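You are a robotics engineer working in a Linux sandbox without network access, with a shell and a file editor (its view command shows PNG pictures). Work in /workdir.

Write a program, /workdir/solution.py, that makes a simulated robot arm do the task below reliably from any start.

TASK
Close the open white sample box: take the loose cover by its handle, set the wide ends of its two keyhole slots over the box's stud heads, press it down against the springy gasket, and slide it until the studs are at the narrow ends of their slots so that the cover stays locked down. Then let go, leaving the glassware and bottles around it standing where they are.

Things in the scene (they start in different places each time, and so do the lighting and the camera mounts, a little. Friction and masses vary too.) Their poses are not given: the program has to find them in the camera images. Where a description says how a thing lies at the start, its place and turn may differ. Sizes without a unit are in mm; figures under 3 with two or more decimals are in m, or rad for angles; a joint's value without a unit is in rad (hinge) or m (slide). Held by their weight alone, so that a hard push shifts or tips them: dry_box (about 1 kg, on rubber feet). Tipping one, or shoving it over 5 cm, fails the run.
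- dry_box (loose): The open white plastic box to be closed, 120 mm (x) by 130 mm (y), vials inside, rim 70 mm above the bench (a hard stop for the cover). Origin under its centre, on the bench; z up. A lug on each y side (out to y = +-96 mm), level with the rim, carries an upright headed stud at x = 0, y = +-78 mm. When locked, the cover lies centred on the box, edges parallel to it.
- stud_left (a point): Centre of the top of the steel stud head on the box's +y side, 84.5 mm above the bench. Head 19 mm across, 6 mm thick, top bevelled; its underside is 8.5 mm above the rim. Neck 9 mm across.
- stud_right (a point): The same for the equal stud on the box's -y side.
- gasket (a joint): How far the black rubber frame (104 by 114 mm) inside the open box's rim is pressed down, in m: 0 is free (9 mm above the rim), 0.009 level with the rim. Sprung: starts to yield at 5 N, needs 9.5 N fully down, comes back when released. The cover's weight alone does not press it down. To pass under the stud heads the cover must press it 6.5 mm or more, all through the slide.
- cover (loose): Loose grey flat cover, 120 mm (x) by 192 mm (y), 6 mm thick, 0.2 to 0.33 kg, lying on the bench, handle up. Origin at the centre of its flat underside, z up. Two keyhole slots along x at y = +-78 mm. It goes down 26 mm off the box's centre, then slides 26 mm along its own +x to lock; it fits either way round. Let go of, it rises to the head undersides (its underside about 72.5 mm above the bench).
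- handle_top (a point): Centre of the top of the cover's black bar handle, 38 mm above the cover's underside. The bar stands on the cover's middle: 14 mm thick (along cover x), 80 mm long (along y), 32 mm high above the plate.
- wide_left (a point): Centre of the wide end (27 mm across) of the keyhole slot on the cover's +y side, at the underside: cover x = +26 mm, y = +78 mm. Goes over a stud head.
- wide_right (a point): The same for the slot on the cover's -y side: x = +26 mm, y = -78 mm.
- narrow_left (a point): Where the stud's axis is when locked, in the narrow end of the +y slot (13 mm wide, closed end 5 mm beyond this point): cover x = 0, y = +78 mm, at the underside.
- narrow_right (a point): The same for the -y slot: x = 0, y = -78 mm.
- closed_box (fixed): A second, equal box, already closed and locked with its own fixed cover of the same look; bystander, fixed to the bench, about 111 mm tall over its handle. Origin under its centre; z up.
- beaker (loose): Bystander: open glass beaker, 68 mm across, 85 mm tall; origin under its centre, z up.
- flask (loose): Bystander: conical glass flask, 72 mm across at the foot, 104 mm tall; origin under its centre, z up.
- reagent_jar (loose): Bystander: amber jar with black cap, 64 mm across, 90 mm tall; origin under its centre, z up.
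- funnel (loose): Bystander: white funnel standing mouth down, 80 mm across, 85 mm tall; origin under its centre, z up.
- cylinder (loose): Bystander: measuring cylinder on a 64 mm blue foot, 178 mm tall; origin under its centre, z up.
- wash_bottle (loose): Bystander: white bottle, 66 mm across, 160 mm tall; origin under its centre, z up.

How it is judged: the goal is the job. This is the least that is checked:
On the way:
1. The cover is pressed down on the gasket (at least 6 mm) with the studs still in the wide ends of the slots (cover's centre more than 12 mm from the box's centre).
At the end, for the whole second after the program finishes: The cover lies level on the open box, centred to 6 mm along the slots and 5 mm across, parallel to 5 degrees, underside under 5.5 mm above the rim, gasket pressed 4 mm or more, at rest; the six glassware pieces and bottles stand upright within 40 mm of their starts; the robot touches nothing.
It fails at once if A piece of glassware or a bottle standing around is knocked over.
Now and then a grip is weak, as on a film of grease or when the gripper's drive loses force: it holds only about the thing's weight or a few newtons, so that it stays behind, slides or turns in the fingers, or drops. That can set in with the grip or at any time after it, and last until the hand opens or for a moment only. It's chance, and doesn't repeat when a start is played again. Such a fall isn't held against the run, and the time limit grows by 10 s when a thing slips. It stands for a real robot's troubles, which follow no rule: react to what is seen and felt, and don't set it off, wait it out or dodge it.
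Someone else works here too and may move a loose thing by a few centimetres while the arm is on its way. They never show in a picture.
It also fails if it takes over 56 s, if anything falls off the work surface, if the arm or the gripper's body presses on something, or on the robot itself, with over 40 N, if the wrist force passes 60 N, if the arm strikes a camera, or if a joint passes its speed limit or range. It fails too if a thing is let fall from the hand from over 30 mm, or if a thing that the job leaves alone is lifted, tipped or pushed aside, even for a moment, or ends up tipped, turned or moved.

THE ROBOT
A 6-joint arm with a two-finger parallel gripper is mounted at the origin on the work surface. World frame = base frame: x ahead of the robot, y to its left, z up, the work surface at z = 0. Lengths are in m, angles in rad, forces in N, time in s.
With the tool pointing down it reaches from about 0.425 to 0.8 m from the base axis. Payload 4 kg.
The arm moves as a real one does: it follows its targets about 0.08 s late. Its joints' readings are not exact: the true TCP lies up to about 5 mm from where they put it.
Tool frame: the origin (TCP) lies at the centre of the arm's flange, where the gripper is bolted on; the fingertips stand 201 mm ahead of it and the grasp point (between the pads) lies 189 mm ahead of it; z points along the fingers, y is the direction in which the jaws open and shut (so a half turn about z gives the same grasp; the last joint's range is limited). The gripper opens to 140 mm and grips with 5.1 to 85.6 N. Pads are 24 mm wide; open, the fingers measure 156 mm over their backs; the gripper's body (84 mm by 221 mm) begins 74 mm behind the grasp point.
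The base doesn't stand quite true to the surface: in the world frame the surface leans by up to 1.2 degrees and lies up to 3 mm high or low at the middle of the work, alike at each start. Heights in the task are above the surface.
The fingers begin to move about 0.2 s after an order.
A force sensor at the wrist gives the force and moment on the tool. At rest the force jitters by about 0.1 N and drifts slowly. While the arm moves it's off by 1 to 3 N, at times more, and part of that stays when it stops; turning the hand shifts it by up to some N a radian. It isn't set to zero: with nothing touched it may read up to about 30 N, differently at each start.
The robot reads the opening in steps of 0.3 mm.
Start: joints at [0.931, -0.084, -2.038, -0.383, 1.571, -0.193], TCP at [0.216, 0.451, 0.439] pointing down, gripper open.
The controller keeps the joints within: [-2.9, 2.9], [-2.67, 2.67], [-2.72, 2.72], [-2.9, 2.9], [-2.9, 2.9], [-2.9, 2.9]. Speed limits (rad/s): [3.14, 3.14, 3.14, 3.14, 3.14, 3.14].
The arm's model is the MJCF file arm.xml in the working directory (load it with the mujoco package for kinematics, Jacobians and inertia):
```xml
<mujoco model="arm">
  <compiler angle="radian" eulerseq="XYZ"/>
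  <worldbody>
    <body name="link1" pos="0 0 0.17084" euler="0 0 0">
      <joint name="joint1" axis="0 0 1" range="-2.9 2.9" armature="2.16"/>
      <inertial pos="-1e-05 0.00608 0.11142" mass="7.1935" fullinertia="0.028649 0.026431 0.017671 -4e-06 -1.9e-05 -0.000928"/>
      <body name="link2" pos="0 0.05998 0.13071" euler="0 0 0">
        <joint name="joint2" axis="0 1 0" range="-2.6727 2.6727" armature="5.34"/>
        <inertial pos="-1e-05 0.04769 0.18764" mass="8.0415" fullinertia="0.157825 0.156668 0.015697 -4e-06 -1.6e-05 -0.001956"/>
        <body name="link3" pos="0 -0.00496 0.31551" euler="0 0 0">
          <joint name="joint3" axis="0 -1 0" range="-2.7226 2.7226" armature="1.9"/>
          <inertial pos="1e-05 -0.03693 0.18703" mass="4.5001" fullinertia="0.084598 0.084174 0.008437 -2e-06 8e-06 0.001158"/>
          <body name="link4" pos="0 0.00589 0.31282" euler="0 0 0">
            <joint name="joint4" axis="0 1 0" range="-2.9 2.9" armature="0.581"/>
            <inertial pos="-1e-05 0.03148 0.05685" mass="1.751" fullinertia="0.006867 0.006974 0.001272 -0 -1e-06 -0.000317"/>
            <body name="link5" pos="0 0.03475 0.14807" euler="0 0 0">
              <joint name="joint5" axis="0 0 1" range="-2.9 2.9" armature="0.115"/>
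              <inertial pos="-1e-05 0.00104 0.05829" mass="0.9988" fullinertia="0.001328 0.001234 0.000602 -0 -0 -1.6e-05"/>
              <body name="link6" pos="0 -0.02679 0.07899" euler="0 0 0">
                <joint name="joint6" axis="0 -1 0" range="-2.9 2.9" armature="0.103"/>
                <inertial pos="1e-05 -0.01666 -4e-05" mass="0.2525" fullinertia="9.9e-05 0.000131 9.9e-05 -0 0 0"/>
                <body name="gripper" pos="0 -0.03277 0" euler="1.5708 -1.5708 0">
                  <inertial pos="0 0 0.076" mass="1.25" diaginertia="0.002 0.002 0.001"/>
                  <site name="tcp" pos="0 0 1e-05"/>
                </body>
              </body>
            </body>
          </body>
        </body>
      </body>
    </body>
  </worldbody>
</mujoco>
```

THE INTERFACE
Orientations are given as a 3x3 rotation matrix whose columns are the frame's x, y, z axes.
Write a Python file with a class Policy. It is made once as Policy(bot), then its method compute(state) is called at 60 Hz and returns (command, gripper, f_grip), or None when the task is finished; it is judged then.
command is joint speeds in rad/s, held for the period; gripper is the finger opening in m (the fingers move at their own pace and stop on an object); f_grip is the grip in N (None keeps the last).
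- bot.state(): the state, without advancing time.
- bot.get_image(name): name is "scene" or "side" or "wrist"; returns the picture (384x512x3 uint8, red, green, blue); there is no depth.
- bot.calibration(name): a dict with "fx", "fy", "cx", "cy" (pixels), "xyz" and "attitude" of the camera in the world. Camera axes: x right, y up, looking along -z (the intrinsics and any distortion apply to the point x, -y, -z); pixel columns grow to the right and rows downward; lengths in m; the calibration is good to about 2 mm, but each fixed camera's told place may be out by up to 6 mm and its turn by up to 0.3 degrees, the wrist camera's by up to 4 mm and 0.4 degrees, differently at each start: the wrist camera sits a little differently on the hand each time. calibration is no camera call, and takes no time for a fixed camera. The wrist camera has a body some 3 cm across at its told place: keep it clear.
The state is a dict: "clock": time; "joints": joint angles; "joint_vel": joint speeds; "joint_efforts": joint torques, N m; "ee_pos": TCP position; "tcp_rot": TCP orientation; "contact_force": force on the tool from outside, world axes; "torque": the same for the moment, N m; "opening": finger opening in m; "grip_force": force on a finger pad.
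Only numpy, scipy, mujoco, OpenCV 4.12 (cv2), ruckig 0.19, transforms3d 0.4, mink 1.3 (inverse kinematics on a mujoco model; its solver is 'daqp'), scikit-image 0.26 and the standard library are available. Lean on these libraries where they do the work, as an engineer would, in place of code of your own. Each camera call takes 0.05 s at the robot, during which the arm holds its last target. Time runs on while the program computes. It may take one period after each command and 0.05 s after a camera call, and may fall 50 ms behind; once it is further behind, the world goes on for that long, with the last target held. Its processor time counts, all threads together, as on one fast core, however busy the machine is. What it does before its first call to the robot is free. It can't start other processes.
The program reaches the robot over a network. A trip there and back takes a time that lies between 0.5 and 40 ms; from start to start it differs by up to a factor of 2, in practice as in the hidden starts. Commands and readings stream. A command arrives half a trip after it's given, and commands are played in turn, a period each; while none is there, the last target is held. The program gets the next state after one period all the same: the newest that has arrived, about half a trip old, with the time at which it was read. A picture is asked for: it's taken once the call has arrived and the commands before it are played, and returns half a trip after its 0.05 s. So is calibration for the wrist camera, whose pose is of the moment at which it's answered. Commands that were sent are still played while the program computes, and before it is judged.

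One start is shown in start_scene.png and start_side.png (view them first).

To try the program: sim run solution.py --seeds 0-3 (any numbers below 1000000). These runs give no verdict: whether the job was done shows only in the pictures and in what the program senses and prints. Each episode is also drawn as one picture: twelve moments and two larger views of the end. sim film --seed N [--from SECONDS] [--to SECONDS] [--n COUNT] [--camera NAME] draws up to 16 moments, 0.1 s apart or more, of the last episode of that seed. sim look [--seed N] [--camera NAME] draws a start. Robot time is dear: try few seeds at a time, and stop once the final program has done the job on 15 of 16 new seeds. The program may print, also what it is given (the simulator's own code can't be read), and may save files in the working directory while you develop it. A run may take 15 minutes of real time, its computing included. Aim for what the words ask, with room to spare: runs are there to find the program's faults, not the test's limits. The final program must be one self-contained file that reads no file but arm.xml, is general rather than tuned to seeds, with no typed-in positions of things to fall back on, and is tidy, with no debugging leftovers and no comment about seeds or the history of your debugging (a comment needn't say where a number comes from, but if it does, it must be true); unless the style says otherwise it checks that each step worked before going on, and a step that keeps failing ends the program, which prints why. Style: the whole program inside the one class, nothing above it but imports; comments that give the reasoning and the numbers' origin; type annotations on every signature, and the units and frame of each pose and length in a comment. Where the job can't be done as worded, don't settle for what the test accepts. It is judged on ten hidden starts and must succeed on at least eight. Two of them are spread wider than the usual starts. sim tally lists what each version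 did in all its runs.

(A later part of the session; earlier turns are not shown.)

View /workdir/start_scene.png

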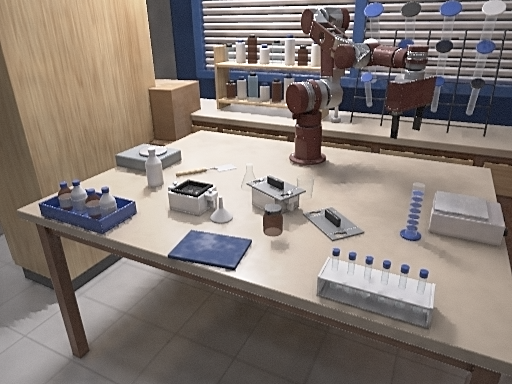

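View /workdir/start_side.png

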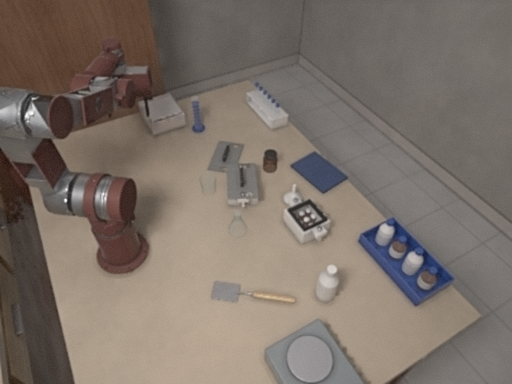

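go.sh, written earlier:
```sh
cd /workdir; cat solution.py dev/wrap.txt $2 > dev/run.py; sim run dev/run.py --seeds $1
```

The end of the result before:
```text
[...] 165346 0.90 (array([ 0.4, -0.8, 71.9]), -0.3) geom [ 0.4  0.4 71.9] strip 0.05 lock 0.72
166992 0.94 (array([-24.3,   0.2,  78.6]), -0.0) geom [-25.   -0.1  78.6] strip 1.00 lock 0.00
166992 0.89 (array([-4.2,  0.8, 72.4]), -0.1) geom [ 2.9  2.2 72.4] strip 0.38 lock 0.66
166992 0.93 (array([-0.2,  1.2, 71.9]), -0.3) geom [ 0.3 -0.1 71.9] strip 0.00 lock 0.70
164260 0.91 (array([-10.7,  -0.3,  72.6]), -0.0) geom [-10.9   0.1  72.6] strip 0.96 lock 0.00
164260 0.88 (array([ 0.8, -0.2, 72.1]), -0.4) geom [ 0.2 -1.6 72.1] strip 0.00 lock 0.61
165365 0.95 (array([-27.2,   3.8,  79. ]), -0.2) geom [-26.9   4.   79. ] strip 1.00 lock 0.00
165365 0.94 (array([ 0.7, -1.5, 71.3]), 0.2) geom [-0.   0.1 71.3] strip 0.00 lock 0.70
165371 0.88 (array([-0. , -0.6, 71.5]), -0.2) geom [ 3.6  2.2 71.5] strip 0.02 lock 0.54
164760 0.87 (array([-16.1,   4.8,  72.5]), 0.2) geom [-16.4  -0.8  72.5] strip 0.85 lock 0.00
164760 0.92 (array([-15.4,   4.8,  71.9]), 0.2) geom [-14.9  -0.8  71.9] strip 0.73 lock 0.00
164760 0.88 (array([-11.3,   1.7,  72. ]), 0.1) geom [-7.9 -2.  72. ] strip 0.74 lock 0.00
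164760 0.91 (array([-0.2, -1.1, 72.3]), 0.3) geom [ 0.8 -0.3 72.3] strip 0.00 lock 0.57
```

```bash
cd /workdir; sh dev/go.sh 23 dev/f7.txt | tail -12; awk 'length>120{print FNR": "length}' solution.py
```

```text
    [19.7] seebox [0.8 0.1 0.3] [-0. -0. -0.] 1.00 117
    [20.6] held [ 0.9 -0.6  0. ] [-0.2 -0.4  0.1] dz 0.1 sc 0.90
    [20.6] seebox [-0.1  0.1 -0.2] [-0.  -0.  -0.1] 0.90 141
    [23.2] INJECT sideways
    24.1 s: the cover jammed while sliding
    [26.6] under [-16.2   4.8  72.5] cover in box [-16.4  -0.7  72.5] [0.2 0.2 0.3]
    [26.6] plan 1.57 box [479.2 333.7  -7.8] yaw -18.0 n [1.5, 0.48] cover [467.2 343.9  65. ] yaw -17.8 n [1.66, 0.22]
    [37.8] under [-0.4 -1.4 71.4] cover in box [ 0.8 -0.6 71.4] [ 0.3 -0.1  0. ]
    37.8 s: locked, studs 0.4 mm from the narrow ends
    [37.8] tag 164760
seed 23 drawn, picture: /workdir/pics/film_37_23.png
1 run
```

```bash
cd /workdir; md5sum solution.py; sim run solution.py --seeds 1000-1007
```

```text
c3fd1258ef39b729ad830107582f5dcc  solution.py
seed 1000: ran (28.92 s, 1.07 s of it while the program computed)
  peaks (forces smoothed over 0.04 s; joint_speed as a share of its limit): {'wrist_N': 17.8, 'joint_speed': 0.61}; upsets: ['cover was moved 30 mm at 10.5 s']
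  printed:
    27.6 s: locked, studs -0.2 mm from the narrow ends
seed 1001: ran (28.57 s, 0.92 s of it while the program computed)
  peaks (forces smoothed over 0.04 s; joint_speed as a share of its limit): {'wrist_N': 17.89, 'joint_speed': 0.61}; upsets: ['cover was moved 31 mm at 11.5 s']
  printed:
    27.2 s: locked, studs 0.2 mm from the narrow ends
seed 1002: ran (29.25 s, 1.18 s of it while the program computed)
  peaks (forces smoothed over 0.04 s; joint_speed as a share of its limit): {'wrist_N': 17.6, 'joint_speed': 0.61}
  printed:
    27.9 s: locked, studs 0.0 mm from the narrow ends
seed 1003: ran (32.18 s, 1.08 s of it while the program computed)
  peaks (forces smoothed over 0.04 s; joint_speed as a share of its limit): {'wrist_N': 16.95, 'joint_speed': 0.61}; upsets: ['cover was moved 34 mm at 12.5 s']
  printed:
    30.8 s: locked, studs 0.4 mm from the narrow ends
seed 1004: ran (30.7 s, 1.02 s of it while the program computed)
  peaks (forces smoothed over 0.04 s; joint_speed as a share of its limit): {'wrist_N': 18.0, 'joint_speed': 0.61}; upsets: ['cover was moved 32 mm at 11.3 s']
  printed:
    29.3 s: locked, studs 0.4 mm from the narrow ends
seed 1005: ran (30.96 s, 0.94 s of it while the program computed)
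  peaks (forces smoothed over 0.04 s; joint_speed as a share of its limit): {'wrist_N': 13.09, 'joint_speed': 0.65}
  printed:
    29.6 s: locked, studs -0.7 mm from the narrow ends
seed 1006: ran (32.17 s, 0.93 s of it while the program computed)
  peaks (forces smoothed over 0.04 s; joint_speed as a share of its limit): {'wrist_N': 17.68, 'joint_speed': 0.61}; upsets: ['cover was moved 27 mm at 12.5 s']
  printed:
    30.8 s: locked, studs -0.1 mm from the narrow ends
seed 1007: ran (31.34 s, 1.02 s of it while the program computed)
  peaks (forces smoothed over 0.04 s; joint_speed as a share of its limit): {'wrist_N': 18.96, 'joint_speed': 0.61}; upsets: ['cover was moved 19 mm at 12.3 s']
  printed:
    30.0 s: locked, studs -0.7 mm from the narrow ends
seed 1000 drawn, picture: /workdir/pics/film_45_1000.png
seed 1001 drawn, picture: /workdir/pics/film_45_1001.png
seed 1002 drawn, picture: /workdir/pics/film_45_1002.png
seed 1003 drawn, picture: /workdir/pics/film_45_1003.png
seed 1004 drawn, picture: /workdir/pics/film_45_1004.png
seed 1005 drawn, picture: /workdir/pics/film_45_1005.png
seed 1006 drawn, picture: /workdir/pics/film_45_1006.png
seed 1007 drawn, picture: /workdir/pics/film_45_1007.png
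8 run
```

```bash
cd /workdir; sim run solution.py --seeds 1008-1015; cat > dev/ends.py <<'E'
import cv2,glob,numpy as np,sys
for k,base in enumerate((1000,1008)):
    T=[]
    for s in range(base,base+8):
        im=cv2.imread(sorted(glob.glob(f'pics/film_*_{s}.png'))[-1])
        first=cv2.resize(im[60:170,60:270],(420,220),interpolation=cv2.INTER_CUBIC); last=cv2.resize(im[510:620,960:1170],(420,220),interpolation=cv2.INTER_CUBIC)
        t=np.hstack([cv2.resize(im[675:1025,40:560],(520,440))[:, :],np.vstack([first,last])]); cv2.putText(t,str(s),(5,430),0,1,(0,255,255),2); T.append(t)
    cv2.imwrite(f'dev/e{k}.png',np.vstack([np.hstack(T[i:i+2]) for i in range(0,8,2)]))
E
python dev/ends.py
```

View /workdir/dev/e0.png

View /workdir/dev/e1.png

```text
seed 1008: ran (32.78 s, 1.04 s of it while the program computed)
  peaks (forces smoothed over 0.04 s; joint_speed as a share of its limit): {'wrist_N': 16.95, 'joint_speed': 0.61}; upsets: ['cover was moved 19 mm at 13.2 s']
  printed:
    31.5 s: locked, studs 0.4 mm from the narrow ends
seed 1009: ran (31.09 s, 1.04 s of it while the program computed)
  peaks (forces smoothed over 0.04 s; joint_speed as a share of its limit): {'wrist_N': 18.38, 'joint_speed': 0.64}; upsets: ['cover was moved 32 mm at 11.8 s']
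  printed:
    29.7 s: locked, studs -0.4 mm from the narrow ends
seed 1010: ran (28.53 s, 0.96 s of it while the program computed)
  peaks (forces smoothed over 0.04 s; joint_speed as a share of its limit): {'wrist_N': 17.1, 'joint_speed': 0.61}
  printed:
    27.2 s: locked, studs 0.4 mm from the narrow ends
seed 1011: ran (44.92 s, 0.94 s of it while the program computed)
  peaks (forces smoothed over 0.04 s; joint_speed as a share of its limit): {'wrist_N': 19.77, 'joint_speed': 0.61}; upsets: ['cover was moved 32 mm at 12.8 s']
  printed:
    18.2 s: the cover did not rise with the hand
    43.5 s: locked, studs 2.0 mm from the narrow ends
seed 1012: ran (28.51 s, 0.98 s of it while the program computed)
  peaks (forces smoothed over 0.04 s; joint_speed as a share of its limit): {'wrist_N': 18.42, 'joint_speed': 0.61}
  printed:
    27.1 s: locked, studs 0.5 mm from the narrow ends
seed 1013: ran (30.39 s, 1.05 s of it while the program computed)
  peaks (forces smoothed over 0.04 s; joint_speed as a share of its limit): {'wrist_N': 17.92, 'joint_speed': 0.61}; upsets: ['cover was moved 30 mm at 11.6 s']
  printed:
    29.0 s: locked, studs 0.1 mm from the narrow ends
seed 1014: ran (29.57 s, 0.97 s of it while the program computed)
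  peaks (forces smoothed over 0.04 s; joint_speed as a share of its limit): {'wrist_N': 19.22, 'joint_speed': 0.7}
  printed:
    28.2 s: locked, studs 0.8 mm from the narrow ends
seed 1015: ran (30.02 s, 1.02 s of it while the program computed)
  peaks (forces smoothed over 0.04 s; joint_speed as a share of its limit): {'wrist_N': 18.96, 'joint_speed': 0.61}; upsets: ['cover was moved 29 mm at 11.5 s']
  printed:
    28.6 s: locked, studs -0.3 mm from the narrow ends
seed 1008 drawn, picture: /workdir/pics/film_53_1008.png
seed 1009 drawn, picture: /workdir/pics/film_53_1009.png
seed 1010 drawn, picture: /workdir/pics/film_53_1010.png
seed 1011 drawn, picture: /workdir/pics/film_53_1011.png
seed 1012 drawn, picture: /workdir/pics/film_53_1012.png
seed 1013 drawn, picture: /workdir/pics/film_53_1013.png
seed 1014 drawn, picture: /workdir/pics/film_53_1014.png
seed 1015 drawn, picture: /workdir/pics/film_53_1015.png
8 run
```

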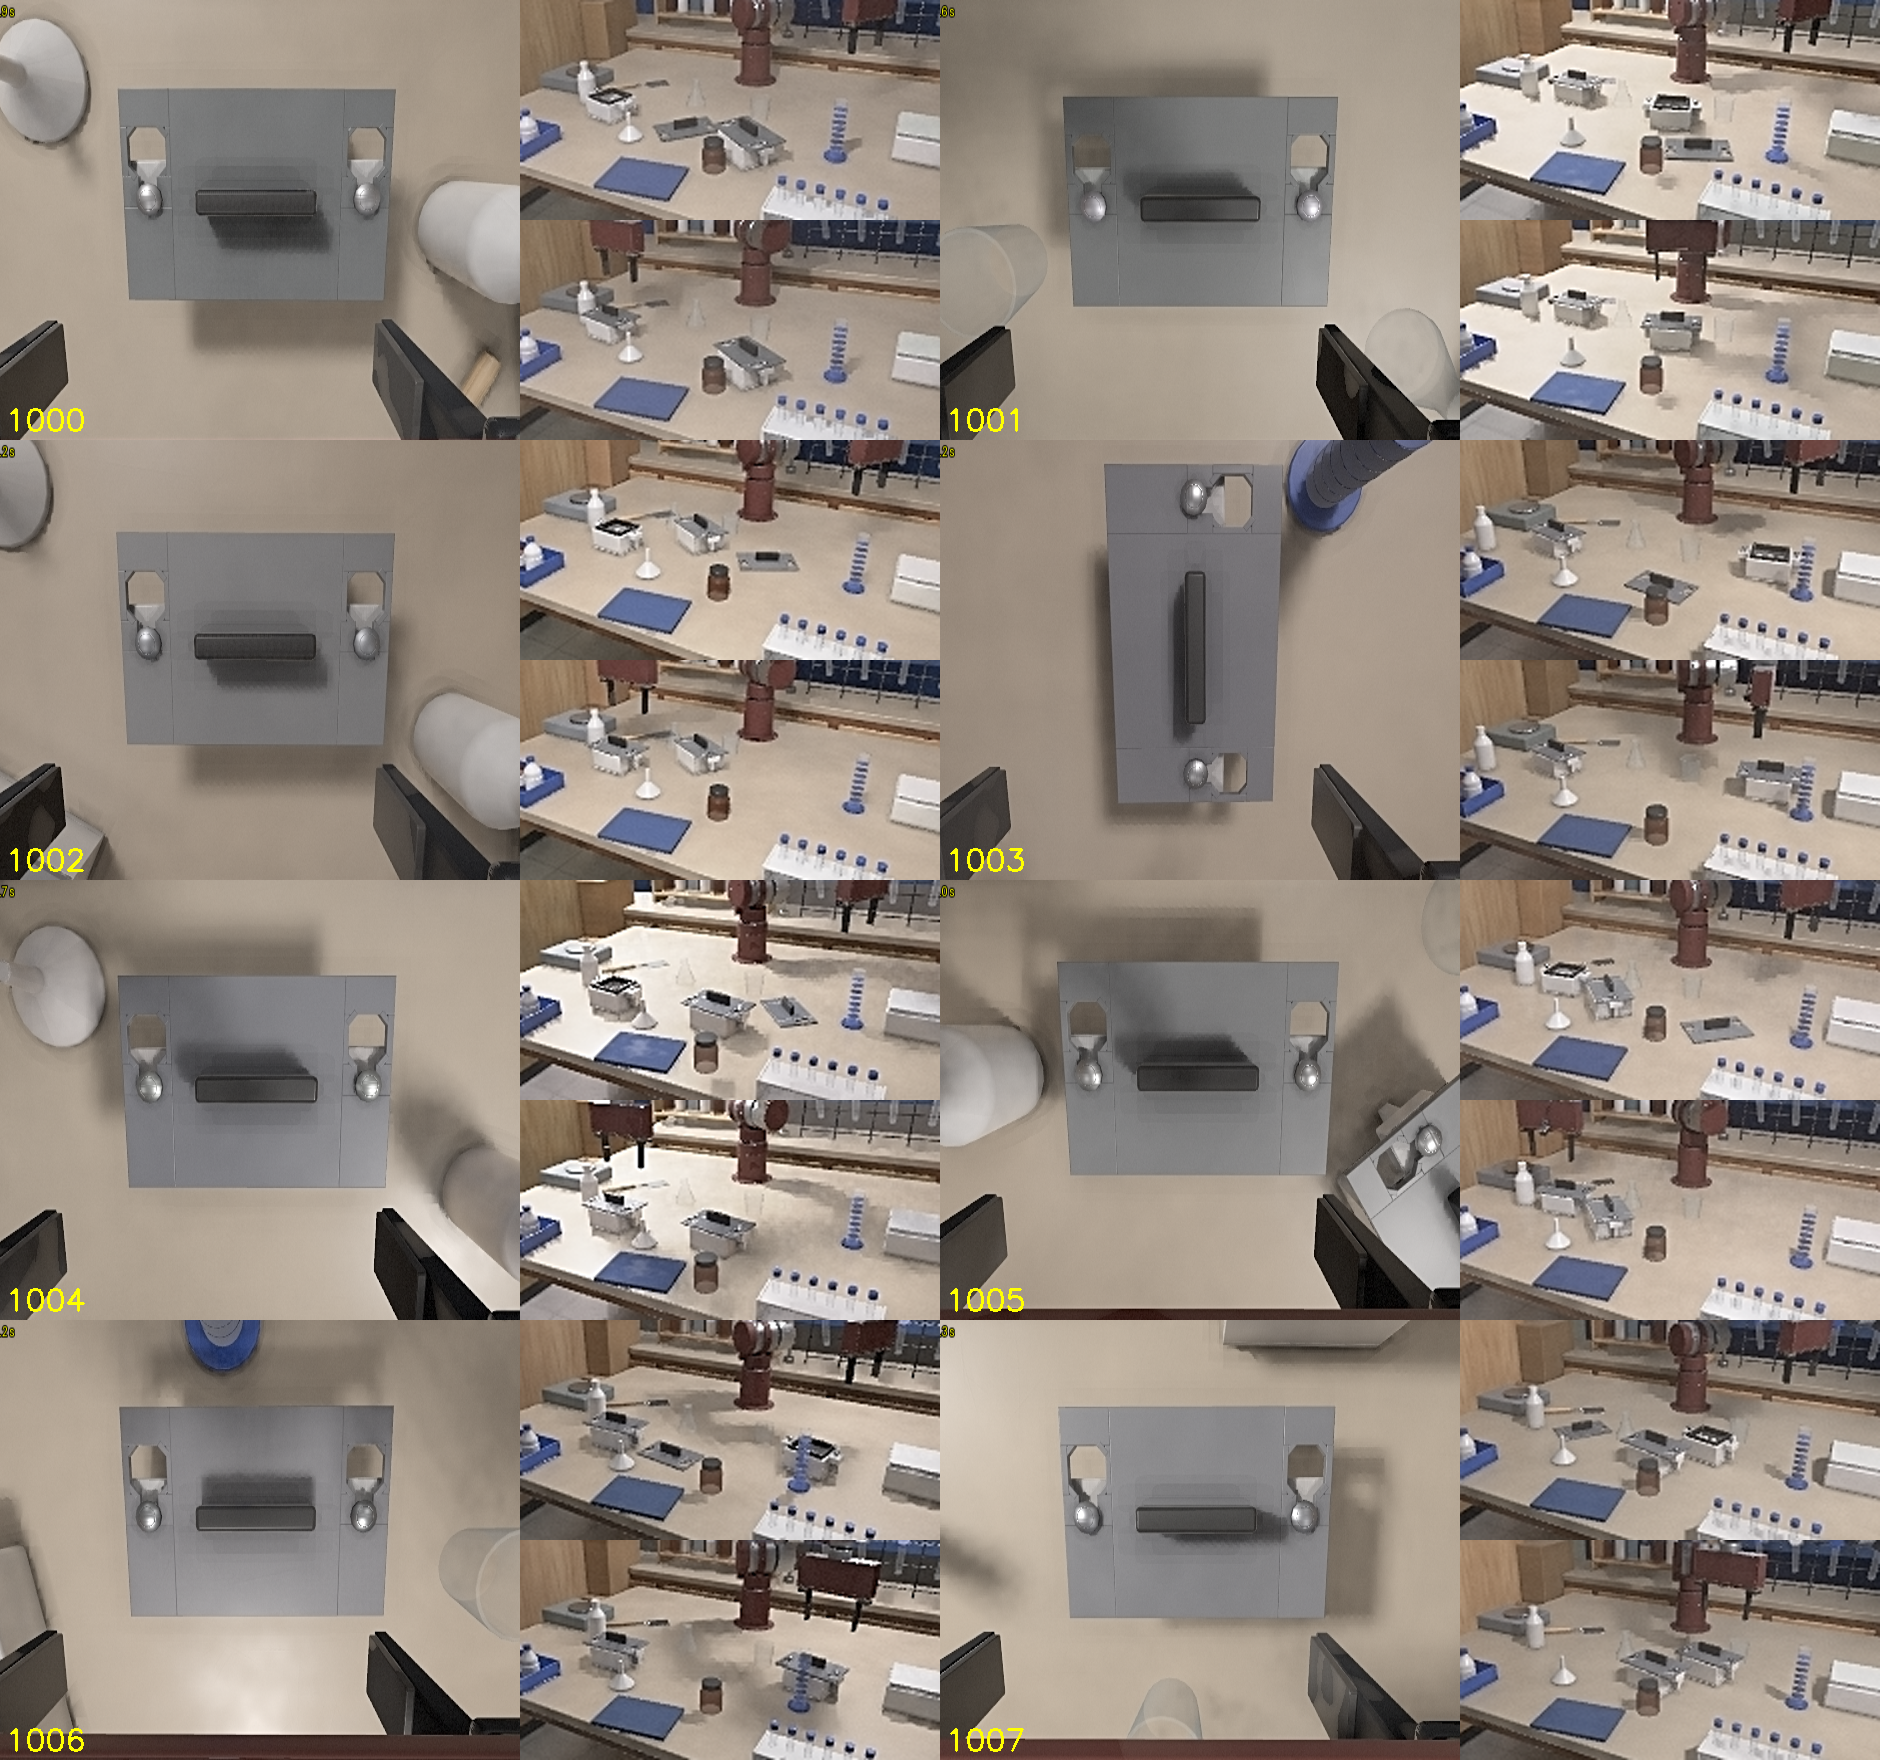

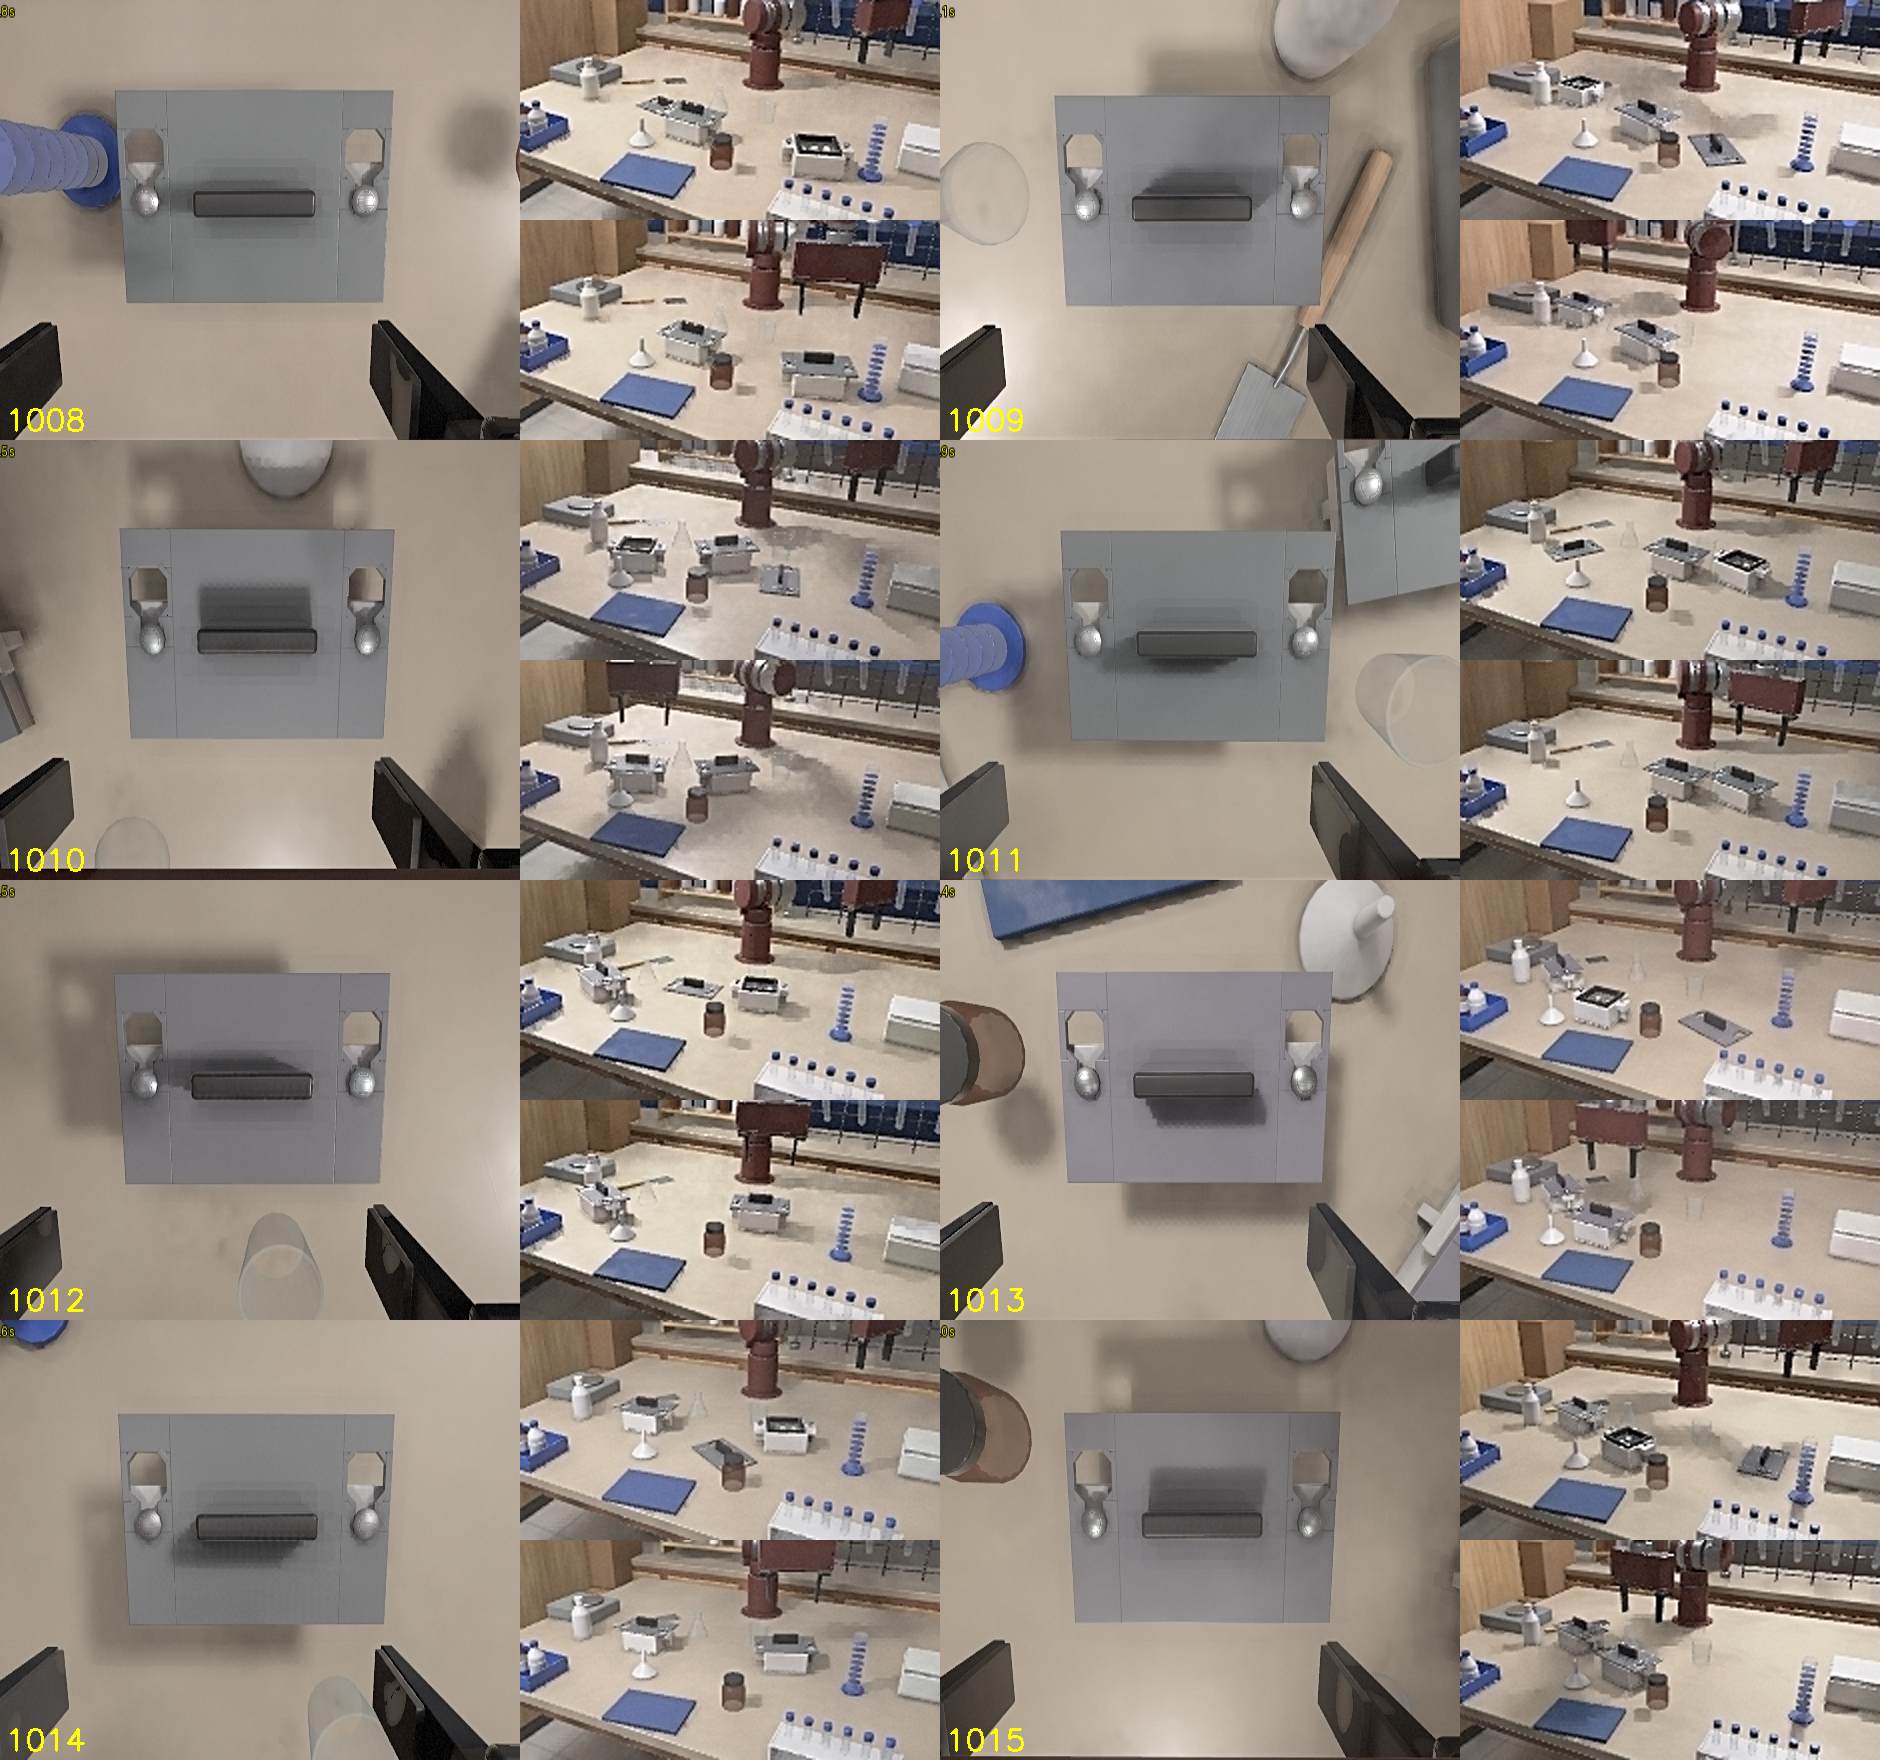

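```bash
cd /workdir && md5sum solution.py && wc -l solution.py && sim tally | tail -40; grep -n -i -E "seed|debug|todo|open\(|imwrite|savez" solution.py
```

```bash
cd /workdir && sed -n 1,380p solution.py
```

```bash
cd /workdir && sed -n 381,760p solution.py
```

```bash
cd /workdir && sed -n '761,$p' solution.py
```

```text
c3fd1258ef39b729ad830107582f5dcc  solution.py
1064 solution.py
versions 1-7: 19 runs
version 8, dev/run.py: 4 runs, on seeds 10-13; peak wrist force 18 N, highest fall 18 mm, largest shift of a thing to be left alone 0 mm
version 9, dev/run.py: 1 runs, on seeds 12; peak wrist force 12 N, highest fall 0 mm, largest shift of a thing to be left alone 0 mm
version 10, dev/run.py: 1 runs, on seeds 15; peak wrist force 19 N, highest fall 0 mm, largest shift of a thing to be left alone 0 mm
version 11, dev/run.py: 1 runs, on seeds 16; peak wrist force 22 N, highest fall 0 mm, largest shift of a thing to be left alone 0 mm
version 12, dev/run.py: 1 runs, on seeds 17; peak wrist force 16 N, highest fall 0 mm, largest shift of a thing to be left alone 0 mm
version 13, dev/run.py: 2 runs, on seeds 18-19; peak wrist force 23 N, highest fall 42 mm, largest shift of a thing to be left alone 16 mm
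version 14, dev/run.py: 3 runs, on seeds 18-20; peak wrist force 25 N, highest fall 44 mm, largest shift of a thing to be left alone 0 mm
version 15, dev/run.py: 1 runs, on seeds 21; peak wrist force 19 N, highest fall 0 mm, largest shift of a thing to be left alone 0 mm
version 16, dev/run.py: 1 runs, on seeds 20; peak wrist force 19 N, highest fall 44 mm, largest shift of a thing to be left alone 0 mm
version 17, dev/run.py: 2 runs, on seeds 22-23; peak wrist force 28 N, highest fall 0 mm, largest shift of a thing to be left alone 0 mm
version 18, dev/run.py: 1 runs, on seeds 23; peak wrist force 28 N, highest fall 0 mm, largest shift of a thing to be left alone 0 mm
version 19, solution.py as it stands: 16 runs, on seeds 1000-1015; peak wrist force 20 N, highest fall 0 mm, largest shift of a thing to be left alone 2 mm
```

```text
from __future__ import annotations

from collections.abc import Generator
from itertools import product
from typing import Any, NamedTuple

import cv2
import mink
import mujoco
import numpy as np
import ruckig
from numpy.typing import ArrayLike
from scipy import fft


class Policy:
    """Closes the sample box: survey, grasp the cover, seat it over the studs, press, slide, verify.

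    Poses are 4x4 matrices with lengths in m, in the world frame unless a comment says otherwise.
    The box and cover frames are the task's; the tool frame has its origin at the flange. An offset
    written `frame @ _pose(...)` is in that frame, and `_pose(...) @ frame` is in the world's.
    Numbers without a stated unit are in m, rad, s and N. A fit's `slack` is x, y, z (m) and three
    turns (rad) in the fitted thing's own frame. Right fits mostly score 0.8 or more, wrong ones under 0.6.
    The steps are generators that yield one command per control period.

    The arm and the wrist camera are each off by some mm, more than the keyholes allow. So the held
    cover and the box are measured in the same picture, where those errors cancel, and the last
    millimetres of pressing and sliding are found by force.
    """

    Steps = Generator[tuple[np.ndarray, float, float], None, Any]

    DT = 1 / 60           # s, control period
    TIP = 0.201           # m, fingertips along tool z
    TIP_GAP = 0.014       # m, fingertips above the cover's underside: 8 mm over the plate, for 5 mm of error
    HOVER = 0.05          # m, along cover z from the grip to the last look: fingertips 26 mm over the handle
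    RIM = 0.070           # m, box z of the rim
    LOCKED = 0.0725       # m, box z of the locked cover's underside
    STUD_TOP = 0.0845     # m, box z of the stud tops
    STROKE = 0.026        # m, along cover x, from the wide ends to the narrow ends
    SAFE_TCP = 0.405      # m, world z of the flange at which the fingertips clear the 178 mm cylinder
    GRIP = 60.0           # N, some 20 times the cover's weight
    PRESS = 13.0          # N, the gasket's 9.5 N and enough more to feel the rim
    ARC = 0.55            # m, typical working radius: turns the bearing about the base into a length
    MARGIN = 0.012        # m, clearance sought from bystanders: their measured places are good to about 5 mm

    # The survey's viewpoints as bearing (rad) and radius (m) from the base; the views overlap by half or more.
    SURVEY = ((0.7, 0.58), (0.35, 0.51), (0.0, 0.6), (-0.35, 0.51), (-0.7, 0.58))

    # Bystanders as rings (height above the bench, radius), mm, the most distinct first. Widest
    # diameters and heights are the task's; necks, caps and shoulders were measured in pictures.
    GLASSWARE = {"reagent_jar": ((0, 32), (90, 28)), "cylinder": ((4, 32), (178, 19)),
                 "wash_bottle": ((0, 33), (105, 33), (160, 14)), "funnel": ((0, 40), (85, 6)),
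                 "beaker": ((0, 32), (85, 34)), "flask": ((0, 36), (104, 14))}

    class Setback(Exception):
        """A step did not work; the job lets go, looks again and retries."""

    class Failure(Exception):
        """The job cannot go on."""

    class Shot(NamedTuple):
        image: np.ndarray  # the wrist camera's picture, as it came
        calibration: dict  # as told
        state: dict

    class View(NamedTuple):
        image: np.ndarray       # two channels: relative brightness, and log of red over blue
        free: np.ndarray        # 1 where the picture is not masked out
        projection: np.ndarray  # 3x4, world (m) to pixels
        eye: np.ndarray         # m, camera centre, world
        tool: np.ndarray        # tool pose at the time, world

    class Fit(NamedTuple):
        pose: np.ndarray  # world
        score: float      # share of the visible model edges found within a pixel
        count: int        # number of visible model edges

    class Grasp(NamedTuple):
        turn: float   # rad, tool x about cover z, from cover x
        width: float  # m, the handle between the pads
        peek: float   # m, box x of the held cover's centre at which the camera sees the box past it
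        cost: float   # order of preference

    # Gripping the bar by its ends keeps the gripper's long body over the cover, clear of bottles,
    # and with turn 0 the camera sees both keyholes. The others serve where it is blocked or out of range.
    GRASPS = (Grasp(0.0, 0.080, -0.06, 0.0), Grasp(np.pi / 2, 0.014, -0.09, 2.0),
              Grasp(-np.pi / 2, 0.014, 0.09, 2.5), Grasp(np.pi, 0.080, 0.06, 3.0))

    def __init__(self, bot: Any) -> None:
        cv2.setNumThreads(1)
        self.model = mujoco.MjModel.from_xml_path("arm.xml")
        self.arm = mink.Configuration(self.model)
        self.task = mink.FrameTask("tcp", "site", position_cost=1.0, orientation_cost=1.0, lm_damping=0.1)
        self.limits = [mink.ConfigurationLimit(self.model)]
        self._build_models()
        self.bot = bot
        self.state = bot.state()
        self.wanted = np.array(self.state["joints"], float)  # rad, joints that reach the set point
        self.sent = self.wanted.copy()                       # rad, sum of the commands so far
        self.trim = np.zeros(6)                              # rad, added to make the readings match
        self.planner = ruckig.Ruckig(6, self.DT)
        self.motion = ruckig.InputParameter(6)               # holds the set point, as _coords gives it
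        self.motion.synchronization = ruckig.Synchronization.Phase
        self.motion.current_position = self._coords(self._tool(self.state))
        self.opening = 0.14                                  # m, commanded
        self.camera_error = np.zeros(3)                      # m, tool frame: told place less true place
        self.horizon = 384                                   # picture row at which the gripper's body begins
        self.held: Policy.Grasp | None = None
        self.in_hand = np.eye(4)                             # cover pose, tool frame
        self.box = self.cover = self.closed = np.eye(4)      # world: open box and both covers; set by the survey
        self.bystanders = np.zeros((0, 3))                   # m, world, points on their surfaces
        self._tare()
        self.job = self._run()

    def compute(self, state: dict) -> tuple[np.ndarray, float, float] | None:
        """Joint speeds (rad/s), finger opening (m) and grip (N) for this period; None at the end."""
        self.state = state
        try:
            return next(self.job, None)
        except (self.Failure, self.Setback) as why:  # a setback gets this far only from a step with no retry
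            print(f"Giving up: {why}")
            return None

    # ------------------------------------------------------------------ geometry

    @staticmethod
    def _pose(xyz: ArrayLike = (0, 0, 0), rotvec: ArrayLike = (0, 0, 0)) -> np.ndarray:
        """4x4 pose from a position (m) and a rotation vector (rad), both in the parent frame."""
        pose = np.eye(4)
        pose[:3, :3] = cv2.Rodrigues(np.asarray(rotvec, float))[0]
        pose[:3, 3] = xyz
        return pose

    @staticmethod
    def _apply(pose: np.ndarray, points: np.ndarray) -> np.ndarray:
        """Points (m) of a pose's own frame, expressed in its parent frame."""
        return points @ pose[:3, :3].T + pose[:3, 3]

    @staticmethod
    def _between(a: np.ndarray, b: np.ndarray) -> np.ndarray:
        """Pose b in the frame of pose a, as position (m) and rotation vector (rad)."""
        rel = np.linalg.inv(a) @ b
        return np.r_[rel[:3, 3], cv2.Rodrigues(rel[:3, :3])[0].ravel()]

    @staticmethod
    def _rect(hx: float, hy: float) -> np.ndarray:
        """Anticlockwise corners of a rectangle with half sizes hx, hy about the origin; any unit."""
        return np.array([(hx, -hy), (hx, hy), (-hx, hy), (-hx, -hy)], float)

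    @staticmethod
    def _ring(radius: float, cy: float = 0.0, count: int = 20) -> np.ndarray:
        """Anticlockwise points on a circle about (0, cy); any unit."""
        angle = np.arange(count) * 2 * np.pi / count
        return np.c_[radius * np.cos(angle), cy + radius * np.sin(angle)]

    @staticmethod
    def _edges(corners: np.ndarray, z: float, wall: float, dark: bool = False, step: float = 4.0) -> np.ndarray:
        """Sample the outline of a flat face that has its material on the left (mm in, m out).

        Rows, in the thing's own frame: x, y, z, outward normal x, y, height of the wall below the
        edge, and 1 if the face is known to be darker than what surrounds it.
        """
        rows = []
        for a, b in zip(corners, np.roll(corners, -1, axis=0)):
            length = np.linalg.norm(b - a)
            count = max(1, round(length / step))
            nx, ny = (b - a)[1] / length, -(b - a)[0] / length
            for t in (np.arange(count) + 0.5) / count:
                rows.append([*(a + t * (b - a)) / 1e3, z / 1e3, nx, ny, wall / 1e3, dark])
        return np.array(rows)

    def _build_models(self) -> None:
        """Edge models (m, each thing's own frame) from sizes in mm.

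        The sizes are the task's, except for the keyhole's octagonal outline, the gasket's 10 mm
        frame and the lugs' 42 mm width, which were measured in rectified wrist pictures.
        """
        half = np.array([(-5, 6.5), (12, 6.5), (18.5, 13.5), (33.5, 13.5), (39.5, 7.5)])
        keyhole = np.vstack([half, half[::-1] * (1, -1)])  # clockwise: the material is outside
        self.slot_edges = np.vstack([self._edges(keyhole + (0, y), 6, 6, step=3) for y in (78, -78)])
        self.cover_edges = np.vstack([self._edges(self._rect(60, 96), 6, 6), self.slot_edges,
                                      self._edges(self._rect(7, 40), 36.5, 30.5)])  # below the bar's bevel
        self.stud_edges = np.vstack([self._edges(self._ring(9.5, y, 32), 82, 3.5) for y in (78, -78)])
        # The parts of the lugs' +x edges that show through the wide ends of a locked cover (m, box frame).
        lugs = [(0.021, s * y, 0.07, 1, 0, 0, 0) for s in (1, -1) for y in np.linspace(0.072, 0.084, 14)]
        self.lock_edges = np.vstack([self.stud_edges, lugs])
        # The open fingertips, seen from the flange (m, tool frame turned over, origin at the tips): the
        # pads' inner edges and the fingers' front edges.
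        self.tip_edges = np.array([row for s in (1, -1) for row in
                                   [(x, s * 0.07, 0, 0, -s, 0, 1) for x in np.linspace(-0.009, 0.009, 10)]
                                   + [(0.012, s * y, 0, 1, 0, 0, 1) for y in np.linspace(0.073, 0.0765, 6)]])
        side = np.array([(60, 65), (21, 65), (21, 96), (-21, 96), (-21, 65), (-60, 65)], float)
        self.box_edges = np.vstack([self._edges(self._rect(52, 57), 79, 9, dark=True, step=2),
                                    self._edges(self._rect(42, 47)[::-1], 79, 70, dark=True),
                                    self._edges(np.vstack([side, -side]), 70, 70), self.stud_edges])
        # Past a cover only a few mm of the y sides show, so they are sampled densely to count at all.
        dense = np.vstack([self._edges(self._rect(52, 57), 79, 9, dark=True, step=0.5),
                           self._edges(self._rect(60, 65), 70, 70, step=0.5)])
        self.strip_edges = np.vstack([self.box_edges, dense[(dense[:, 0] > 0.025) & (dense[:, 3] == 0)]])

    # -------------------------------------------------------------------- vision

    def _project(self, view: View, points: np.ndarray) -> np.ndarray:
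        """Pixels (column, row) of world points (m)."""
        image = points @ view.projection[:, :3].T + view.projection[:, 3]
        return image[..., :2] / image[..., 2:]

    def _hide(self, view: View, points: np.ndarray, margin: int) -> None:
        """Mark the hull of some world points (m), grown by a margin (pixels), as hidden."""
        hull = cv2.convexHull(np.round(self._project(view, points)).astype(np.int32))
        cv2.fillConvexPoly(view.free, hull, 0)
        cv2.polylines(view.free, [hull], True, 0, 2 * margin)

    def _make_view(self, shot: Shot) -> View:
        """Bundle a wrist picture with its geometry and mask out the gripper."""
        image, calibration, state = shot
        eye = calibration["xyz"] - state["tcp_rot"] @ self.camera_error  # m, world
        rotation = np.diag([1.0, -1.0, -1.0]) @ np.asarray(calibration["attitude"]).T
        lens = np.array([[calibration["fx"], 0, calibration["cx"]],
                         [0, calibration["fy"], calibration["cy"]], [0, 0, 1]])
        free = np.zeros(image.shape[:2], np.uint8)
        free[3:self.horizon - 24, 3:-3] = free[3:self.horizon - 7, 130:340] = 1  # at the sides, the rails stand out
        # Ratios make contrasts independent of exposure (the offset tames noise in the dark). Red over
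        # blue sets grey things off from the beige bench whatever shadows fall, so it counts most.
        red, green, blue = cv2.split(cv2.GaussianBlur(image.astype(np.float32), (0, 0), 0.7) + 25)
        view = self.View(cv2.merge([green / np.median(green[:280:4, ::4]), 5 * np.log(red / blue)]), free,
                         lens @ np.c_[rotation, -rotation @ eye], eye, self._tool(state))
        for side in (1, -1):  # fingers (m, tool frame), drawn thicker towards their roots
            inner = state["opening"] / 2
            finger = [(x, side * (inner + y), z) for z, wide, thick in ((0.201, 0.012, 0.008), (0.13, 0.016, 0.016))
                      for x in (wide, -wide) for y in (0, thick)]
            self._hide(view, self._apply(view.tool, np.array(finger)), 10)
        return view

    def _calibrate(self, shots: list[Shot]) -> None:
        """Find the camera's true place on the hand from where the open fingers and the body show."""
        errors, rows = [], []
        for shot in shots:
            view = self._make_view(shot)
            view.free[:] = 1
            tips = view.tool @ self._pose((0, 0, self.TIP), (np.pi, 0, 0))
            fit = self._fit([view], self.tip_edges, tips, (0.01,) * 3 + (1e-4,) * 3, (16, 12, 8, 4, 2, 2))
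            errors += [(fit.pose[:3, 3] - tips[:3, 3]) @ view.tool[:3, :3]] * int(fit.score > 0.7)
            rows.append(np.argmin(np.median(np.diff(view.image[:, :, 0], axis=0), axis=1)))
        self.horizon = int(np.median(rows))  # the one edge that is dark below across the whole picture
        if errors:  # otherwise the told place has to do
            self.camera_error = np.median(errors, axis=0)

    def _edge_field(self, views: list[View], plane: np.ndarray, shape: tuple[int, int], cell: float,
                    contrast: float) -> np.ndarray:
        """Edges of the views redrawn on a plane (world pose of the grid's middle; cell in m).

        Each cell holds exp(2i * edge direction), fading out below the given contrast per cell.
        Things that lie in the plane coincide in all views, and others smear.
        """
        total, seen = np.zeros(shape, np.complex64), np.zeros(shape, np.float32)
        grid = np.array([[cell, 0, -cell * (shape[1] // 2)], [0, cell, -cell * (shape[0] // 2)], [0, 0, 0], [0, 0, 1]])
        for view in views:
            warp = view.projection @ plane @ grid
            flat = cv2.warpPerspective(view.image, warp, shape[::-1], flags=cv2.WARP_INVERSE_MAP | cv2.INTER_LINEAR)
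            free = cv2.erode(cv2.warpPerspective(view.free, warp, shape[::-1], flags=cv2.WARP_INVERSE_MAP), None)
            gx, gy = (cv2.Sobel(flat, -1, dx, 1 - dx, scale=1 / 8) for dx in (1, 0))
            xx, yy, xy = (cv2.transform(a * b, np.ones((1, 2))) for a, b in ((gx, gx), (gy, gy), (gx, gy)))
            total += (xx - yy + 2j * xy) * (free / (xx + yy + contrast ** 2))
            seen += free
        return total / np.maximum(seen, 1)

    def _templates(self, edges: np.ndarray, yaws: np.ndarray, shape: tuple[int, int], cell: float) -> np.ndarray:
        """Spectra of a flat edge model turned by each yaw (rad), for correlation with an edge field."""
        stack = np.zeros((len(yaws), *shape), np.complex64)
        for image, turn in zip(stack, np.exp(1j * yaws)):
            spot = (edges[:, 0] + 1j * edges[:, 1]) * turn / cell
            normal = (edges[:, 3] + 1j * edges[:, 4]) * turn
            np.add.at(image, (np.round(spot.imag).astype(int), np.round(spot.real).astype(int)), normal ** 2)
        return np.conj(fft.fft2(stack / len(edges)))

    def _search(self, views: list[View], edges: np.ndarray, face: float, origins: list[np.ndarray],
                span: tuple[float, float], cell: float, yaws: np.ndarray, count: int) -> list[np.ndarray]:
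        """The best few world poses of a model, by matching its face at height `face` (m, own frame).

        The model is slid within a patch (span: x and y size, m) of the xy plane of each world pose
        in `origins`, and turned in it by each yaw (rad).
        """
        shape = tuple(fft.next_fast_len(round(size / cell)) for size in span[::-1])
        templates = self._templates(edges[np.isclose(edges[:, 2], face)], yaws, shape, cell)
        found = []
        for origin in origins:
            field = self._edge_field(views, origin @ self._pose((0, 0, face)), shape, cell, 0.06)
            scores = fft.ifft2(templates * fft.fft2(field), overwrite_x=True).real
            best = scores.max(axis=0)
            for _ in range(count):
                row, col = np.unravel_index(best.argmax(), shape)
                place = (cell * (col - shape[1] // 2), cell * (row - shape[0] // 2), 0)
                found.append((best[row, col], origin @ self._pose(place, (0, 0, yaws[scores[:, row, col].argmax()]))))
                cv2.circle(best, (int(col), int(row)), round(0.015 / cell), -1, -1)
        return [pose for _, pose in sorted(found, key=lambda item: -item[0])[:count]]

    def _measure(self, view: View, edges: np.ndarray, pose: np.ndarray, reach: int) -> tuple[np.ndarray, ...]:
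        """Seek each visible model edge within `reach` pixels of where the world pose puts it.

        Returns the offsets (pixels), their derivatives by a small move of the model in its own
        frame (m, rad), and weights, which are 0 where no edge was found.
        """
        sight = self._apply(np.linalg.inv(pose), view.eye) - edges[:, :3]
        facing = np.sum(sight[:, :2] * edges[:, 3:5], axis=1) / sight[:, 2]
        # Where the wall below an edge shows, the light decides whether its top or its foot stands
        # out, so anywhere on a low wall counts as a match. Edges above tall walls are left out.
        walled, tall = facing > 0, edges[:, 5] > 0.02
        local = edges[:, :3] - np.outer(walled * edges[:, 5] / 2, (0, 0, 1))
        world = self._apply(pose, local)
        pixel = self._project(view, world)
        col, row = np.clip(np.round(pixel), 0, np.array(view.free.shape[::-1]) - 1).astype(int).T
        keep = (view.free[row, col] > 0) & ~(walled & tall)
        if not keep.any():
            return np.zeros(0), np.zeros((0, 6)), np.zeros(0)
        edges, local, world, pixel, walled = edges[keep], local[keep], world[keep], pixel[keep], walled[keep]
        # Pixels per metre along the model's axes, and from those the edge's normal in the picture.
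        slope = np.stack([self._project(view, world + 1e-4 * axis) - pixel for axis in pose[:3, :3].T], axis=2) / 1e-4
        along = slope[:, :, 1] * edges[:, 3:4] - slope[:, :, 0] * edges[:, 4:5]
        normal = np.c_[-along[:, 1], along[:, 0]] / np.linalg.norm(along, axis=1, keepdims=True)
        steps = np.arange(-reach - 1, reach + 1.01, 0.5)
        line = (pixel[:, None] + steps[:, None] * normal[:, None]).astype(np.float32)
        profile = cv2.remap(view.image, line, None, cv2.INTER_CUBIC, borderMode=cv2.BORDER_REPLICATE)
        change, steps = profile[:, 2:] - profile[:, :-2], steps[1:-1]
        strength = np.linalg.norm(change, axis=2)
        strength[(edges[:, 6:] > 0) & (change[:, :, 0] < 0)] = 0
        before, here, after = strength[:, :-2], strength[:, 1:-1], strength[:, 2:]
        merit = here * (here >= before) * (here > after) * np.exp(-0.5 * (steps[1:-1] / reach) ** 2)
        pick = np.arange(len(merit)), merit.argmax(axis=1)
        bend = np.maximum(2 * here[pick] - before[pick] - after[pick], 1e-9)
        offset = steps[1:-1][pick[1]] + np.clip(0.25 * (after[pick] - before[pick]) / bend, -0.5, 0.5)
        pull = np.einsum("ni,nij->nj", normal, slope)
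        play = walled * np.abs(pull[:, 2]) * edges[:, 5] / 2  # pixels, half the wall's width
        weight = (merit[pick] > 0.04) / (1 + 4 * play ** 2)  # the bench's grain stays under 0.04
        return offset - np.clip(offset, -play, play), np.c_[pull, np.cross(local, pull)], weight

    def _fit(self, views: list[View], edges: np.ndarray, guess: np.ndarray, slack: ArrayLike,
             reaches: tuple[int, ...] = (6, 4, 3, 2, 2)) -> Fit:
        """Refine a world pose by robust least squares on the edges.

        `slack` is how far the guess may be off along and about the model's own axes (m, rad).
        """
        pose, prior = guess, 1 / np.asarray(slack, float) ** 2
        for reach in reaches:
            offset, jacobian, weight = map(np.concatenate, zip(*(self._measure(v, edges, pose, reach) for v in views)))
            back, step = self._between(pose, guess), np.zeros(6)
            for scale in (0.5 * reach, 0.3 * reach, 0.2 * reach):
                weighted = jacobian.T * (weight / (1 + ((offset - jacobian @ step) / scale) ** 2))
                step = np.linalg.solve(weighted @ jacobian + np.diag(prior), weighted @ offset + prior * back)
            pose = pose @ self._pose(step[:3], step[3:])
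        return self._rate(views, edges, pose)

    def _rate(self, views: list[View], edges: np.ndarray, pose: np.ndarray) -> Fit:
        """How well a model at a world pose agrees with the pictures."""
        offset, _, weight = map(np.concatenate, zip(*(self._measure(view, edges, pose, 3) for view in views)))
        hits = np.sum((weight > 0) & (np.abs(offset) < 1.0))
        return self.Fit(pose, hits / max(len(offset), 20), len(offset))

    def _fit_cover(self, views: list[View], guesses: list[np.ndarray], slack: ArrayLike) -> Fit:
        """Best cover pose (world) near any guess. Only the keyholes tell which way round it lies."""
        best = max((self._fit(views, self.cover_edges, guess, slack) for guess in guesses), key=lambda fit: fit.score)
        ways = (best.pose, best.pose @ self._pose(rotvec=(0, 0, np.pi)))
        pose = max(ways, key=lambda way: self._rate(views, self.slot_edges, way).score)
        return self._fit(views, self.cover_edges, pose, slack, (3, 2, 2))

    def _best_view_fit(self, views: list[View], edges: np.ndarray, guess: np.ndarray) -> tuple[float, Fit, View]:
        """Fit a thing that stands on the bench in the one view that shows it best.

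        The merit counts edges found, so that a sliver of something else can't win by its score.
        """
        slack = (0.02, 0.02, 0.01, 0.015, 0.015, 0.1)  # m, rad: the bench may lean and lie off z = 0
        near = sorted(views, key=lambda view: np.linalg.norm(view.tool[:2, 3] - guess[:2, 3]))[:2]
        fits = [(self._fit([view], edges, guess, slack), view) for view in near]
        return max(((fit.score * fit.count / len(edges), fit, view) for fit, view in fits), key=lambda item: item[0])

    def _find_upright(self, views: list[View], name: str, edges: np.ndarray, face: float, height: float) -> np.ndarray:
        """World pose of a box or cover anywhere in reach; its origin is `height` (m) above the bench."""
        guesses = self._search(views, edges, face, [self._pose((0.58, 0, height))], (0.72, 1.44), 0.003,
                               np.radians(np.arange(0, 180, 5)), 4)
```

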